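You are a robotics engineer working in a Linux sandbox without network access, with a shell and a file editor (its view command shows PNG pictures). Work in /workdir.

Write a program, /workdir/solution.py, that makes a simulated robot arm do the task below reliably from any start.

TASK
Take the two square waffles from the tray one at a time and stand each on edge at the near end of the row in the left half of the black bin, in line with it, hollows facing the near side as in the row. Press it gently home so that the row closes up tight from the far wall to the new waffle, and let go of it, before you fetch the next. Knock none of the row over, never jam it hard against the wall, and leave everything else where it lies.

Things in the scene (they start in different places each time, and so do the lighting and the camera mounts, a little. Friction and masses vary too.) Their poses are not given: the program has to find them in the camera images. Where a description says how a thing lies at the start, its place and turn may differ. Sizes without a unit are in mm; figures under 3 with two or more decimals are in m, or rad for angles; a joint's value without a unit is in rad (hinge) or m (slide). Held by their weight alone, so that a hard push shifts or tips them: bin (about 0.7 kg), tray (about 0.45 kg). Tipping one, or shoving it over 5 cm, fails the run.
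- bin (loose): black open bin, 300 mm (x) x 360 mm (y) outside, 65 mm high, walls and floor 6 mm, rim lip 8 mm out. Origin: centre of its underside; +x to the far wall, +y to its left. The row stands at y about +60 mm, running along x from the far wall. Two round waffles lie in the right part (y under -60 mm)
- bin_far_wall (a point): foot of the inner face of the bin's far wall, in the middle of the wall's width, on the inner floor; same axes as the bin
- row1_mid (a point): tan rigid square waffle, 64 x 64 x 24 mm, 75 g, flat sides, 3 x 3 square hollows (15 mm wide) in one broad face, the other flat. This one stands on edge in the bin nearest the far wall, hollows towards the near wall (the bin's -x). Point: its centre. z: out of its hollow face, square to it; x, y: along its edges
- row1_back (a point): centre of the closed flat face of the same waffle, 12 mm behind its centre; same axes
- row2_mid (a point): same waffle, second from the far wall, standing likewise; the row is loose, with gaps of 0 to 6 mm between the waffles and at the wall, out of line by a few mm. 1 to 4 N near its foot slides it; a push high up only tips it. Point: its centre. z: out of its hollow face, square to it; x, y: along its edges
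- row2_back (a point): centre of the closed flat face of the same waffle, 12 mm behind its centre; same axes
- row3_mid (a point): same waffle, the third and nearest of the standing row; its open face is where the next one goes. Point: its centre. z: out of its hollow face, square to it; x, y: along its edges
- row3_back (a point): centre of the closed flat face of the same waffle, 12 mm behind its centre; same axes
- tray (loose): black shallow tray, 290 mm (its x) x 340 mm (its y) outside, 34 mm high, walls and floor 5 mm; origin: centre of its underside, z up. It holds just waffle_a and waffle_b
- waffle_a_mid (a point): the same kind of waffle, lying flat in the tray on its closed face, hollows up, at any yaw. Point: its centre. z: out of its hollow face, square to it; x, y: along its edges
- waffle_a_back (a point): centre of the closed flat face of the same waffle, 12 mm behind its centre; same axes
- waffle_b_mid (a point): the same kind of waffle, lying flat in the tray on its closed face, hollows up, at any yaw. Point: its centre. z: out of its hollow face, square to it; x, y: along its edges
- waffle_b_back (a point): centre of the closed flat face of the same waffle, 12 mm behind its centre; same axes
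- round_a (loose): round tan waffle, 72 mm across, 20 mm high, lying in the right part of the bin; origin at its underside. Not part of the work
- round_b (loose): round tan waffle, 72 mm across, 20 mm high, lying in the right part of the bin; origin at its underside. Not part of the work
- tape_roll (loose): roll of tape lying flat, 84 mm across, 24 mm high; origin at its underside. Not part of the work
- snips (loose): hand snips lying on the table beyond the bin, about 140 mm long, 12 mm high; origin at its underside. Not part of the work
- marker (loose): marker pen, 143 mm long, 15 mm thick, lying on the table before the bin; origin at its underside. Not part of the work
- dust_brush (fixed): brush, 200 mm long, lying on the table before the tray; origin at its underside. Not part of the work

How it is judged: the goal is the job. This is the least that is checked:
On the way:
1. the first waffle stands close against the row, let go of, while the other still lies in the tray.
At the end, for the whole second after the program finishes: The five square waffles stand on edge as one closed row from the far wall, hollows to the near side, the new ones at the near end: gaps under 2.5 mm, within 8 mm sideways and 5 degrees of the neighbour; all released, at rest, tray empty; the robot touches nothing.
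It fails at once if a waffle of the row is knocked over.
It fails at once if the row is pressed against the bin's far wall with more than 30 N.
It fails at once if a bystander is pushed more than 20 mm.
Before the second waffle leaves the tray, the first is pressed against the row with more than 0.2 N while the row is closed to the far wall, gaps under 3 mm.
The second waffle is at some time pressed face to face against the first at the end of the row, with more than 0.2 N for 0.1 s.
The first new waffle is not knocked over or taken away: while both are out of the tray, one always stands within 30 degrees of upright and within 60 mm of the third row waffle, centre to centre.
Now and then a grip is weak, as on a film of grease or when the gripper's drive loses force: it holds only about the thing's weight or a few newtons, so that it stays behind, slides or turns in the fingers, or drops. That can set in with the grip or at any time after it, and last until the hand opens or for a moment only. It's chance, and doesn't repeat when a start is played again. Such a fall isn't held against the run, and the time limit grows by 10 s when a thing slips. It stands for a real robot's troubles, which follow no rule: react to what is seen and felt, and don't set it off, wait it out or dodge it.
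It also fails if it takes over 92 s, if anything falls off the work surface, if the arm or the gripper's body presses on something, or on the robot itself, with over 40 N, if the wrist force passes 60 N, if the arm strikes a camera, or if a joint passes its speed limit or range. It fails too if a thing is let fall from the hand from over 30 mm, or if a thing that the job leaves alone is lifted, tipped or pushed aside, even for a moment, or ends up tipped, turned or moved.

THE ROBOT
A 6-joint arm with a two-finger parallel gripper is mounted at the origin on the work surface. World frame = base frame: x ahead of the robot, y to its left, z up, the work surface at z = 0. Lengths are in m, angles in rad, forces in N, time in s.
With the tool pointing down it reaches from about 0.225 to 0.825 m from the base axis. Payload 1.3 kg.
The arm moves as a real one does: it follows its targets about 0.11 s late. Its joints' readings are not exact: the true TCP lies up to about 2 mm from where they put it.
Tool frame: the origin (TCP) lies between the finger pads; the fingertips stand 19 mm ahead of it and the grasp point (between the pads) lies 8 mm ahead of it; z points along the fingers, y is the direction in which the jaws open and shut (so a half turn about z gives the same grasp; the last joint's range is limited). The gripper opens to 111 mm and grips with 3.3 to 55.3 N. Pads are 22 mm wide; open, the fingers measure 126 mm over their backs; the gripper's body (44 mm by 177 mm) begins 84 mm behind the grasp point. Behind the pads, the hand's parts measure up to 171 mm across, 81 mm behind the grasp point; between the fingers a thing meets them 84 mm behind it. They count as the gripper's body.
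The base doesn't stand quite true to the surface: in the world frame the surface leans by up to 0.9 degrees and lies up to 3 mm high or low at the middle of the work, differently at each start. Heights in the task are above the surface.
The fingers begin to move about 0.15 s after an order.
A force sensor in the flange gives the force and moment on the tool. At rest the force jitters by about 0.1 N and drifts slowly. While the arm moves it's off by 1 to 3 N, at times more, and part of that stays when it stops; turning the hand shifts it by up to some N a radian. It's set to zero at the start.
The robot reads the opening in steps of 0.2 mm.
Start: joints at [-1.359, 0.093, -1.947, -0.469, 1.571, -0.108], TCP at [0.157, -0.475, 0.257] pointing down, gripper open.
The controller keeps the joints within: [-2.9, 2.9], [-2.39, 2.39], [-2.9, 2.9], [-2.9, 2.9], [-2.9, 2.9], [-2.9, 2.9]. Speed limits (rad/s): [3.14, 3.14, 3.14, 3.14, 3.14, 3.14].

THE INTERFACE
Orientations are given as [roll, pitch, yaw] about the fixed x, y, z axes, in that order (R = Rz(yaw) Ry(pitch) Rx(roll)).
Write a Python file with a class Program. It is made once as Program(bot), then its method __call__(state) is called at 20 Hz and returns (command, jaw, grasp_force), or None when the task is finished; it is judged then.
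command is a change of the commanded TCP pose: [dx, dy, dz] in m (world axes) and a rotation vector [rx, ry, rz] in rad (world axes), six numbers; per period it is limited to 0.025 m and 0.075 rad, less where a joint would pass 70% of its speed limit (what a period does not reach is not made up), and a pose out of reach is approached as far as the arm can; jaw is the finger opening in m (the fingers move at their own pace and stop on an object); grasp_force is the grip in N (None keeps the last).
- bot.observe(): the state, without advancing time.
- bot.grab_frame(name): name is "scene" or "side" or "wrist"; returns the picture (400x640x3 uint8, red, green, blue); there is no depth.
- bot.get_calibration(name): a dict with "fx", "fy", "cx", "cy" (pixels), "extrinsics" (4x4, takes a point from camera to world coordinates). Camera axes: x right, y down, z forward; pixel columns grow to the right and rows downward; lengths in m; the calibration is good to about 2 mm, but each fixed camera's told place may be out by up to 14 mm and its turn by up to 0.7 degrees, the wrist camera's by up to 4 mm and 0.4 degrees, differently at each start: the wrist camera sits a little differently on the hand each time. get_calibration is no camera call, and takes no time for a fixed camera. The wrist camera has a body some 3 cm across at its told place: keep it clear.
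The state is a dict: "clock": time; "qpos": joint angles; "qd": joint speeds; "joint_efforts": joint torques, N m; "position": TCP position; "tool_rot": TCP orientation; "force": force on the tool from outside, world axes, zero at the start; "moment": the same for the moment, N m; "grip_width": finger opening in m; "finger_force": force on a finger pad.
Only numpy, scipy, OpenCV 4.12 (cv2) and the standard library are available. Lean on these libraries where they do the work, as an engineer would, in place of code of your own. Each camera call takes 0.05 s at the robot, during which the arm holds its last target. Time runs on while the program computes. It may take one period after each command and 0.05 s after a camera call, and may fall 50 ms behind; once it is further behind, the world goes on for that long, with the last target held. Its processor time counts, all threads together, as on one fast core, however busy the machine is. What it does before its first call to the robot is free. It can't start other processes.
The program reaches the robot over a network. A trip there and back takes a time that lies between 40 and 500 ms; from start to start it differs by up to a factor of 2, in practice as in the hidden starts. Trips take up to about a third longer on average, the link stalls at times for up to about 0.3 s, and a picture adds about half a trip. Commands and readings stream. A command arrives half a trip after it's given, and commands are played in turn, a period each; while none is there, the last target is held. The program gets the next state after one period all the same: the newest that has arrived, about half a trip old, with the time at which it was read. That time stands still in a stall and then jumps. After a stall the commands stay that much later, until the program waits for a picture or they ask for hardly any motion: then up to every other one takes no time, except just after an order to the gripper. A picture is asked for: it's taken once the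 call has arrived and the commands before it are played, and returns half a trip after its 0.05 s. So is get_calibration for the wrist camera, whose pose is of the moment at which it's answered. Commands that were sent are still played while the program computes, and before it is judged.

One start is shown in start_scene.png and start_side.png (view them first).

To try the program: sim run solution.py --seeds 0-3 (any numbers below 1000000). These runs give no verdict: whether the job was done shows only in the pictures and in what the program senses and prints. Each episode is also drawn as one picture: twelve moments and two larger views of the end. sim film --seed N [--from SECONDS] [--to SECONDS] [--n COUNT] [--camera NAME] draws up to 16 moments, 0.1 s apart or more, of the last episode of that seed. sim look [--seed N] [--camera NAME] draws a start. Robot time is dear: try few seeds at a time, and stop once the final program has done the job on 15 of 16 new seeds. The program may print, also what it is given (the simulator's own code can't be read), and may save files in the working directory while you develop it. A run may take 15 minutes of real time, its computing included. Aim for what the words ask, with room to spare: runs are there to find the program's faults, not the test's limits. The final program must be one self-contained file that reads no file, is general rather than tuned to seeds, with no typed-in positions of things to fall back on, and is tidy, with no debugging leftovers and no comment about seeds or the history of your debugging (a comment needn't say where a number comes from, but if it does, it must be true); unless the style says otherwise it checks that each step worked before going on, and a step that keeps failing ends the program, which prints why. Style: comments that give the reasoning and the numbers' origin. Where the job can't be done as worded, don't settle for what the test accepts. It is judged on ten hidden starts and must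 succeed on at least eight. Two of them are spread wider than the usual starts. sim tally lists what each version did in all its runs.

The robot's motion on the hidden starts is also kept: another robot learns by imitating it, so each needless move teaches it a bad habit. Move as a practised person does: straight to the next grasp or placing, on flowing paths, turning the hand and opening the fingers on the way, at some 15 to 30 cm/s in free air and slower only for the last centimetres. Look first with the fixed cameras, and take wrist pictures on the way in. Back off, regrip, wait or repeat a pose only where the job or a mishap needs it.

View /workdir/start_scene.png

View /workdir/start_side.png

```bash
cd /workdir; ls -la; sim --help; sim run --help; sim look --help; sim film --help; nproc; python3 -V
```

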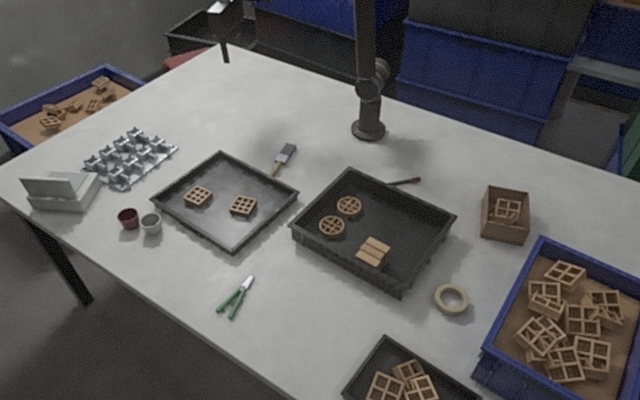

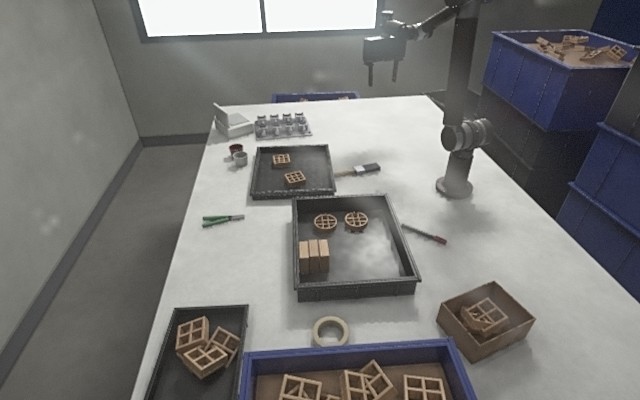

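```text
total 720
drwxr-xr-x  3 agent agent   4096 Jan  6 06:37 .
drwxr-xr-x 23 root  root    4096 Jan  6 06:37 ..
drwxr-xr-x  2 agent agent   4096 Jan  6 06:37 pics
-rw-r--r--  1 agent agent 390718 Jan  1  1970 start_scene.png
-rw-r--r--  1 agent agent 330122 Jan  1  1970 start_side.png
usage: sim [-h] {run,look,film,tally} ...

positional arguments:
  {run,look,film,tally}

options:
  -h, --help            show this help message and exit
usage: sim run [-h] [--seeds SEEDS] [--film] program

positional arguments:
  program

options:
  -h, --help     show this help message and exit
  --seeds SEEDS
  --film
usage: sim look [-h] [--seed SEED] [--camera CAMERA]

options:
  -h, --help       show this help message and exit
  --seed SEED
  --camera CAMERA
usage: sim film [-h] [--seed SEED] [--from START] [--to STOP] [--n N]
                [--camera CAMERA]

options:
  -h, --help       show this help message and exit
  --seed SEED
  --from START
  --to STOP
  --n N
  --camera CAMERA
4
Python 3.13.15
```

```bash
cd /workdir; mkdir -p dev data; cat > dev/probe1.py <<'E'
import numpy as np, cv2, pickle, time
from scipy.spatial.transform import Rotation as Rot
class Program:
    def __init__(s,bot):
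        s.bot=bot; s.log=[]; s.pics=[]; s.g=s.run()
    def pic(s,n):
        t0=s.bot.observe()['clock']
        im=s.bot.grab_frame(n); t1=s.bot.observe()['clock']; c=s.bot.get_calibration(n); st=s.bot.observe()
        print(n,t0,t1,st['clock'])
        s.pics.append((n,im,c,st))
    def move(s,p,R,T,jaw=0.1):
        n=int(T*20); p0,R0=s.p.copy(),s.R; rv=(R*R0.inv()).as_rotvec()
        f=lambda u:u**3*(10-15*u+6*u*u)
        for i in range(n):
            d=f((i+1)/n)-f(i/n)
            yield (np.r_[(np.array(p)-p0)*d,rv*d],jaw,20)
        s.p,s.R=np.array(p),R
        for i in range(10): yield (np.zeros(6),jaw,20)
    def run(s):
        st=s.st; print(st)
        s.p=np.array(st['position']); s.R=Rot.from_euler('xyz',st['tool_rot']); R0=s.R
        print(R0.as_matrix())
        for n in ['scene','side','wrist']: s.pic(n); print(s.pics[-1][2])
        E=lambda a,v:Rot.from_euler(a,v,degrees=True)
        yield from s.move([0.42,-0.27,0.22],E('z',40)*R0,2.5); s.pic('wrist'); print(s.st)
        yield from s.move([0.45,-0.27,0.15],E('y',30)*E('z',80)*R0,2.5); s.pic('wrist'); print(s.st)
        yield from s.move([0.45,-0.2,0.2],E('x',30)*E('z',0)*R0,2.5,0.064); s.pic('wrist'); print(s.st)
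        yield from s.move([0.45,0.1,0.2],E('y',-40)*E('z',80)*R0,3,0.03); s.pic('wrist'); s.pic('side'); s.pic('scene'); print(s.st)
        pickle.dump((s.log,s.pics),open('/workdir/data/probe1.pkl','wb'))
    def __call__(s,st):
        s.st=st; c=next(s.g,None); s.log.append((st,c)); return c
E
sim run dev/probe1.py --seeds 0; ls pics data
```

```text
seed 0: ran (15.15 s)
  peaks (forces smoothed over 0.04 s; joint_speed as a share of its limit): {'wrist_N': 1.02, 'joint_speed': 0.4}
  printed:
    {'clock': 0.0, 'qpos': array([-1.35767097,  0.09281795, -1.95407355, -0.4594884 ,  1.57457794,
           -0.10764932]), 'qd': array([ 0.00033211, -0.00116425, -0.00220719, -0.00031741, -0.00298063,
            0.00014443]), 'joint_efforts': array([-2.42224374e-02, -1.63662034e+01,  8.00709672e+00, -1.59485417e+00,
           -3.26763481e-04,  3.07289302e-03]), 'position': array([ 0.15744085, -0.46996083,  0.25282759]), 'tool_rot': array([-3.13604854,  0.01610432, -1.25000841]), 'force': array([0., 0., 0.]), 'moment': array([-7.59758902e-05, -1.06900505e-03,  6.46652271e-04]), 'finger_force': 0.0, 'grip_width': 0.1111}
    [[ 3.15273498e-01 -9.49000837e-01  1.83641556e-04]
     [-9.48864213e-01 -3.15224814e-01  1.70300335e-02]
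     [-1.61036276e-02 -5.54336912e-03 -9.99854962e-01]]
    scene 0.0 0.1083 0.1083
    {'fx': 450.29430386223095, 'fy': 450.29430386223095, 'cx': 321.1232041458297, 'cy': 208.1354277635929, 'extrinsics': array([[-0.55213922,  0.59809159, -0.58088615,  1.2432144 ],
           [ 0.83348706,  0.4135112 , -0.36648029,  0.59335821],
           [ 0.02101414, -0.68650924, -0.72681736,  1.02177182],
           [ 0.        ,  0.        ,  0.        ,  1.        ]])}
    side 0.1083 0.2167 0.2167
    {'fx': 354.38261460900895, 'fy': 354.38261460900895, 'cx': 319.1564406459159, 'cy': 203.09350009461332, 'extrinsics': array([[-0.99291018,  0.04983341, -0.10791661,  0.61568375],
           [ 0.11631641,  0.59439613, -0.79571586,  0.99826887],
           [ 0.02449198, -0.80262686, -0.59597841,  0.73011522],
           [ 0.        ,  0.        ,  0.        ,  1.        ]])}
    wrist 0.2167 0.3333 0.3833
    {'fx': 330.98639409603413, 'fy': 330.98639409603413, 'cx': 319.2189188222162, 'cy': 198.94266990301932, 'extrinsics': array([[-0.9488159 , -0.30408094, -0.08534151,  0.17204186],
           [-0.31577305,  0.90823958,  0.2745692 , -0.54949645],
           [-0.00598072,  0.28746417, -0.95777272,  0.39846454],
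           [ 0.        ,  0.        ,  0.        ,  1.        ]])}
    wrist 3.3833 3.5083 3.55
    {'clock': 3.3833, 'qpos': array([-0.68728934,  0.13993847, -2.00474793, -0.57379401,  1.57095207,
           -0.13386848]), 'qd': array([-0.00038141,  0.00048275,  0.00015048,  0.00152226,  0.00065801,
           -0.00069032]), 'joint_efforts': array([ 1.89875934, -4.84493838, 11.62534089, -3.12045396, -0.12655673,
           -0.12657982]), 'position': array([ 0.41958488, -0.27487702,  0.22462907]), 'tool_rot': array([-3.14142549e+00,  7.44203168e-05, -5.53420857e-01]), 'force': array([-4.90167497, -0.75044714, -0.3996523 ]), 'moment': array([-0.0065234 ,  0.17106941,  0.01329075]), 'finger_force': 0.0, 'grip_width': 0.09999}
    wrist 6.55 6.675 6.7167
    {'clock': 6.55, 'qpos': array([-0.54882657,  0.4599829 , -1.64570501, -0.07733793,  1.30692653,
           -0.63228965]), 'qd': array([ 0.00023962, -0.00257062, -0.00049511, -0.00180953, -0.0012647 ,
           -0.00121405]), 'joint_efforts': array([ 1.55730925, -8.64232038, 11.13456401, -0.72484908, -0.32280472,
           -0.11824525]), 'position': array([ 0.44977515, -0.27471577,  0.15471668]), 'tool_rot': array([-3.05828332,  0.51741983,  0.16730434]), 'force': array([-7.54470523, -4.28260986,  3.2695304 ]), 'moment': array([-0.07474085, -0.02373377,  0.14352254]), 'finger_force': 0.0, 'grip_width': 0.09999}
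    wrist 9.725 9.875 9.925
    {'clock': 9.725, 'qpos': array([-0.6979597 ,  0.24750383, -1.84121775, -0.16262771,  1.96335429,
            0.48194177]), 'qd': array([ 0.00099105, -0.00172585, -0.00094121, -0.00045861,  0.00256955,
            0.00049401]), 'joint_efforts': array([ -1.75328088, -18.85828481,   5.51906455,  -2.70249433,
             0.41756126,   0.08266114]), 'position': array([ 0.44966817, -0.20480958,  0.20465203]), 'tool_rot': array([-2.96277438,  0.49437884, -1.20603312]), 'force': array([-0.19840495, -0.7526489 ,  3.13252288]), 'moment': array([-0.26955149, -0.0308848 , -0.00874383]), 'finger_force': 0.0, 'grip_width': 0.06403400000000001}
    wrist 13.425 13.5333 13.5833
    side 13.5833 13.7167 13.7167
    scene 13.7167 13.825 13.825
    {'clock': 13.425, 'qpos': array([ 0.12885633,  0.35181999, -2.59708525, -2.07219612,  1.48876203,
           -0.04648065]), 'qd': array([ 0.00080815,  0.00164601, -0.0013551 , -0.00089924, -0.00121974,
            0.00241495]), 'joint_efforts': array([ 1.24553785, -3.64996166,  1.41001549, -3.09417263, -0.17624569,
           -0.12402588]), 'position': array([0.44973463, 0.09549675, 0.20467856]), 'tool_rot': array([ 3.02124782, -0.68939018,  0.18890488]), 'force': array([-6.07297735, -4.50215902, -3.97948964]), 'moment': array([-0.14243431,  0.64075722, -0.04709007]), 'finger_force': 0.0, 'grip_width': 0.030098}
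seed 0 drawn, picture: /workdir/pics/film_1_0.png
1 run
data:
probe1.pkl

pics:
film_1_0.png
```

```bash
cd /workdir; cat > dev/a1.py <<'E'
import numpy as np, cv2, pickle
from scipy.spatial.transform import Rotation as Rot
np.set_printoptions(precision=4,suppress=True,linewidth=160)
log,pics=pickle.load(open('data/probe1.pkl','rb'))
ims=[p[1] for p in pics]
for n,im,c,st in pics:
    if n=='wrist':
        T=np.eye(4);T[:3,:3]=Rot.from_euler('xyz',st['tool_rot']).as_matrix();T[:3,3]=st['position']
        print(np.linalg.inv(T)@c['extrinsics'])
w=[ims[i] for i in [2,3,4,5,6,7]]
cv2.imwrite('pics/m.png',np.vstack([np.hstack(w[i:i+2]) for i in (0,2,4)])[...,::-1])
for st,c in log[::3]: print(round(st['clock'],3),st['position'],st['force'],st['moment'],st['grip_width'])
E
python3 dev/a1.py
```

View /workdir/pics/m.png

View /workdir/pics/film_1_0.png

```text
[[ 0.0007 -0.9623 -0.272   0.0777]
 [ 1.      0.0008 -0.0003  0.0104]
 [ 0.0005 -0.272   0.9623 -0.147 ]
 [ 0.      0.      0.      1.    ]]
[[ 0.0006 -0.9623 -0.272   0.0777]
 [ 1.      0.0007 -0.0003  0.0104]
 [ 0.0004 -0.272   0.9623 -0.147 ]
 [ 0.      0.      0.      1.    ]]
[[ 0.0006 -0.9623 -0.272   0.0777]
 [ 1.      0.0007 -0.0003  0.0104]
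 [ 0.0005 -0.272   0.9623 -0.147 ]
 [ 0.      0.      0.      1.    ]]
[[ 0.0006 -0.9623 -0.272   0.0777]
 [ 1.      0.0008 -0.0003  0.0104]
 [ 0.0005 -0.272   0.9623 -0.147 ]
 [ 0.      0.      0.      1.    ]]
[[ 0.0006 -0.9623 -0.2721  0.0777]
 [ 1.      0.0007 -0.0003  0.0104]
 [ 0.0005 -0.2721  0.9623 -0.1469]
 [ 0.      0.      0.      1.    ]]
0.0 [ 0.1574 -0.47    0.2528] [0. 0. 0.] [-0.0001 -0.0011  0.0006] 0.1111
0.533 [ 0.1574 -0.47    0.2528] [-0.2171 -0.0653  0.0065] [-0.016   0.0003 -0.0093] 0.1111
0.683 [ 0.1573 -0.47    0.2529] [-0.4125 -0.2313 -0.2504] [0.0064 0.007  0.0013] 0.102818
0.833 [ 0.1579 -0.4708  0.2556] [-0.6739 -0.0392 -0.0056] [ 0.0068  0.0216 -0.002 ] 0.100192
0.983 [ 0.1667 -0.4663  0.2565] [-0.7776 -0.357  -0.7219] [ 0.0016  0.0151 -0.0017] 0.09999
1.133 [ 0.1809 -0.456   0.2546] [-0.5204  0.3899 -0.3974] [0.003  0.0451 0.006 ] 0.09999
1.292 [ 0.2017 -0.4406  0.252 ] [-2.1259 -0.5774 -0.2074] [-0.008   0.0579 -0.0075] 0.09999
1.442 [ 0.2252 -0.4228  0.2491] [-1.5459 -0.9584 -0.3538] [ 0.0047  0.0576 -0.0038] 0.09999
1.583 [ 0.2505 -0.4036  0.246 ] [-2.0454  0.7304  0.1748] [0.0048 0.0683 0.0026] 0.09999
1.733 [ 0.2793 -0.3815  0.2427] [-1.8274  0.6426 -0.5011] [0.0045 0.0978 0.0021] 0.09999
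1.883 [ 0.3086 -0.359   0.2422] [-2.8118 -0.1459 -0.4392] [0.0186 0.1307 0.0165] 0.09999
2.033 [ 0.3374 -0.3359  0.2389] [-2.614   0.1645  0.0375] [0.0113 0.1373 0.0246] 0.09999
2.183 [ 0.3636 -0.3112  0.2326] [-4.9675  0.1293 -0.7568] [0.0192 0.1448 0.0005] 0.09999
2.333 [ 0.3838 -0.2952  0.2295] [-4.1214  0.4746 -0.2023] [-0.0124  0.1624  0.0228] 0.09999
2.483 [ 0.4012 -0.2825  0.2276] [-4.8062 -0.5678 -0.5252] [0.0279 0.1472 0.0269] 0.09999
2.642 [ 0.4123 -0.2773  0.226 ] [-4.6308 -0.6482 -0.4085] [-0.007   0.1503  0.015 ] 0.09999
2.783 [ 0.4174 -0.2751  0.225 ] [-4.4745 -0.6385 -0.9199] [-0.0111  0.1661  0.0318] 0.09999
2.933 [ 0.4193 -0.2746  0.2246] [-4.8253 -0.743  -0.2605] [-0.0209  0.1736  0.0228] 0.09999
3.083 [ 0.4196 -0.2748  0.2246] [-4.7804 -0.7688 -0.3314] [-0.0094  0.1772  0.0219] 0.09999
3.233 [ 0.4196 -0.2748  0.2246] [-4.8781 -0.8577 -0.5695] [-0.0188  0.1636 -0.0004] 0.09999
3.383 [ 0.4196 -0.2749  0.2246] [-4.9017 -0.7504 -0.3997] [-0.0065  0.1711  0.0133] 0.09999
3.708 [ 0.4198 -0.2746  0.2247] [-4.989  -0.8795 -0.4956] [-0.0143  0.178   0.0157] 0.09999
3.85 [ 0.4202 -0.2747  0.2248] [-4.9595 -0.9105 -0.0951] [-0.0298  0.1668  0.0209] 0.09999
4.0 [ 0.4208 -0.275   0.2241] [-5.7076 -0.359  -0.1493] [-0.0129  0.1791  0.0184] 0.09999
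4.15 [ 0.4214 -0.2749  0.2216] [-5.2617 -0.8443  0.0592] [-0.0127  0.1712  0.0434] 0.09999
4.3 [ 0.4228 -0.2748  0.218 ] [-5.2385 -1.1022  0.3256] [-0.0359  0.1633  0.0226] 0.09999
4.45 [ 0.4249 -0.2748  0.213 ] [-5.4051 -0.8572  0.0728] [-0.042   0.1389  0.0271] 0.09999
4.6 [ 0.4276 -0.2748  0.2068] [-5.7789 -1.0837  0.8166] [-0.0567  0.1436  0.0458] 0.09999
4.75 [ 0.4307 -0.2748  0.1997] [-6.6775 -2.5442  1.5325] [-0.074   0.0918  0.0628] 0.09999
4.908 [ 0.4342 -0.2747  0.1915] [-6.1704 -2.3743  1.5533] [-0.0639  0.1     0.0854] 0.09999
5.05 [ 0.4374 -0.2747  0.184 ] [-7.0519 -2.8506  1.7604] [-0.0927  0.0549  0.11  ] 0.09999
5.2 [ 0.4407 -0.2746  0.1764] [-7.276  -3.7187  1.6719] [-0.0948  0.0336  0.0975] 0.09999
5.35 [ 0.4436 -0.2746  0.1696] [-7.2836 -3.2192  3.2525] [-0.0857  0.0233  0.1191] 0.09999
5.5 [ 0.4459 -0.2746  0.164 ] [-7.9444 -4.1342  2.6893] [-0.1111 -0.0033  0.1252] 0.09999
5.65 [ 0.4477 -0.2746  0.1597] [-7.9801 -3.9857  3.3994] [-0.0792 -0.006   0.1307] 0.09999
5.8 [ 0.4489 -0.2746  0.1568] [-7.4776 -4.1206  3.1829] [-0.0814 -0.022   0.1248] 0.09999
5.95 [ 0.4495 -0.2747  0.1553] [-7.145  -4.5014  3.3568] [-0.0877 -0.026   0.1439] 0.09999
6.1 [ 0.4497 -0.2747  0.1548] [-7.5563 -3.9683  3.3802] [-0.0872 -0.0177  0.1256] 0.09999
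6.25 [ 0.4498 -0.2747  0.1548] [-7.6389 -4.1889  3.2744] [-0.0851 -0.0172  0.1494] 0.09999
6.4 [ 0.4498 -0.2747  0.1547] [-7.6289 -4.3209  3.1874] [-0.0767 -0.0244  0.1425] 0.09999
6.55 [ 0.4498 -0.2747  0.1547] [-7.5447 -4.2826  3.2695] [-0.0747 -0.0237  0.1435] 0.09999
6.867 [ 0.4498 -0.2747  0.1547] [-7.6389 -4.194   3.1754] [-0.0676 -0.0222  0.1358] 0.09999
7.025 [ 0.4496 -0.2744  0.1547] [-7.5572 -4.5059  2.9117] [-0.0828 -0.019   0.1392] 0.08908200000000001
7.167 [ 0.4502 -0.2727  0.1553] [-7.5461 -3.8807  3.9775] [-0.1062 -0.0333  0.1428] 0.068276
7.317 [ 0.4507 -0.2697  0.1563] [-7.1697 -4.1669  3.1552] [-0.1139 -0.0488  0.1255] 0.064236
7.467 [ 0.4505 -0.2664  0.1578] [-7.2838 -3.5026  3.0721] [-0.128  -0.0448  0.1206] 0.06403400000000001
7.617 [ 0.4503 -0.2616  0.159 ] [-6.7852 -3.2292  2.9446] [-0.1215 -0.0429  0.1197] 0.06403400000000001
7.767 [ 0.45   -0.2554  0.1615] [-6.5097 -2.3032  3.1428] [-0.1378 -0.0672  0.1266] 0.06403400000000001
7.917 [ 0.4506 -0.2489  0.1671] [-5.9629 -0.4226  3.4451] [-0.1567 -0.0668  0.1082] 0.06403400000000001
8.075 [ 0.4529 -0.2432  0.1761] [-4.4477 -0.4629  3.1096] [-0.1727 -0.0677  0.0737] 0.06403400000000001
8.217 [ 0.4506 -0.2372  0.1809] [-4.7258 -0.7285  3.3412] [-0.2146 -0.0549  0.0808] 0.06403400000000001
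8.367 [ 0.4505 -0.2297  0.1864] [-3.4094 -1.6462  2.8593] [-0.2126 -0.069   0.0404] 0.06403400000000001
8.517 [ 0.4504 -0.2229  0.1913] [-2.7107 -0.0592  3.1177] [-0.2346 -0.0659  0.0233] 0.06403400000000001
8.667 [ 0.4503 -0.2172  0.1954] [-1.5376 -0.9989  2.5373] [-0.2437 -0.024   0.0248] 0.06403400000000001
8.817 [ 0.4502 -0.2128  0.1986] [-1.0846 -0.0924  2.5266] [-0.2376 -0.0261  0.0118] 0.06403400000000001
8.967 [ 0.4502 -0.2098  0.2007] [-0.997  -1.447   3.6589] [-0.283  -0.021   0.0036] 0.06403400000000001
9.117 [ 0.4503 -0.2067  0.2027] [-0.5439 -0.9056  3.3366] [-0.2395 -0.0433  0.0026] 0.06403400000000001
9.267 [ 0.4499 -0.2054  0.2039] [ 0.0808 -0.5756  3.6005] [-0.2524 -0.0221  0.0076] 0.06403400000000001
9.417 [ 0.4497 -0.2051  0.2044] [-0.0281 -0.6062  3.2727] [-0.2536 -0.0161 -0.0065] 0.06403400000000001
9.567 [ 0.4497 -0.2049  0.2046] [ 0.0123 -0.6744  3.3643] [-0.2655 -0.0202 -0.0154] 0.06403400000000001
9.725 [ 0.4497 -0.2048  0.2047] [-0.1984 -0.7526  3.1325] [-0.2696 -0.0309 -0.0087] 0.06403400000000001
10.075 [ 0.4497 -0.2048  0.2047] [-0.2708 -0.8738  3.52  ] [-0.2694 -0.0274 -0.0019] 0.06403400000000001
10.217 [ 0.4496 -0.2047  0.2047] [-0.2125 -0.8715  3.2836] [-0.2623 -0.0196 -0.0151] 0.054136000000000004
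10.367 [ 0.4489 -0.2039  0.2047] [-0.2642 -1.1847  3.2489] [-0.2624 -0.006  -0.0024] 0.033128
10.517 [ 0.4481 -0.2001  0.2047] [-0.3297 -0.8572  3.1978] [-0.2545 -0.0044  0.0087] 0.030098
10.675 [ 0.4485 -0.1891  0.2048] [-0.42   -0.8428  3.9447] [-0.2403 -0.0088  0.0079] 0.030098
10.817 [ 0.4487 -0.1758  0.2049] [-1.5047 -1.618   2.8526] [-0.2304  0.0197  0.0131] 0.030098
10.967 [ 0.4489 -0.1578  0.2051] [-1.3012 -0.1634  2.2327] [-0.2053  0.0465  0.0121] 0.030098
11.117 [ 0.4491 -0.136   0.2052] [-3.1489 -1.2015  1.6533] [-0.1802  0.1079  0.0246] 0.030098
11.267 [ 0.4494 -0.1113  0.2054] [-3.6734 -0.3528  1.9172] [-0.1357  0.1531  0.0425] 0.030098
11.417 [ 0.4496 -0.0844  0.2055] [-3.982  -1.8795 -0.7521] [-0.1093  0.2341  0.0373] 0.030098
11.567 [ 0.4499 -0.0561  0.2056] [-5.0277 -0.6208 -0.4219] [-0.1155  0.3031  0.041 ] 0.030098
11.717 [ 0.4504 -0.0266  0.2092] [-5.1358 -2.3403 -0.114 ] [-0.0818  0.3579  0.047 ] 0.030098
11.867 [0.4502 0.0016 0.2097] [-6.8715 -3.0063 -1.9302] [-0.1695  0.4821 -0.0136] 0.030098
12.025 [0.4501 0.0278 0.2098] [-5.7889 -3.136  -3.0732] [-0.0902  0.5127  0.0024] 0.030098
12.167 [0.4501 0.0482 0.2099] [-6.1902 -3.1633 -4.0758] [-0.1153  0.5812  0.0007] 0.030098
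12.317 [0.4499 0.0679 0.21  ] [-5.7858 -3.2368 -3.8462] [-0.1315  0.593  -0.0113] 0.030098
12.475 [0.4497 0.0827 0.2099] [-6.5516 -3.3388 -3.3421] [-0.1171  0.6158 -0.0173] 0.030098
12.617 [0.4497 0.0914 0.2099] [-6.2917 -3.9962 -3.6793] [-0.1421  0.6433 -0.0287] 0.030098
12.767 [0.4497 0.0955 0.2089] [-6.0937 -4.267  -4.0828] [-0.1457  0.6446 -0.0087] 0.030098
12.917 [0.4497 0.0964 0.2067] [-6.0539 -4.736  -4.2715] [-0.1394  0.6571 -0.0214] 0.030098
13.067 [0.4498 0.0959 0.2055] [-5.5388 -4.4095 -3.9919] [-0.1554  0.6385 -0.0443] 0.030098
13.217 [0.4498 0.0957 0.2049] [-5.9417 -4.5158 -3.9245] [-0.1451  0.6426 -0.0476] 0.030098
13.367 [0.4498 0.0955 0.2047] [-6.1055 -4.4944 -3.9922] [-0.1438  0.628  -0.0455] 0.030098
```

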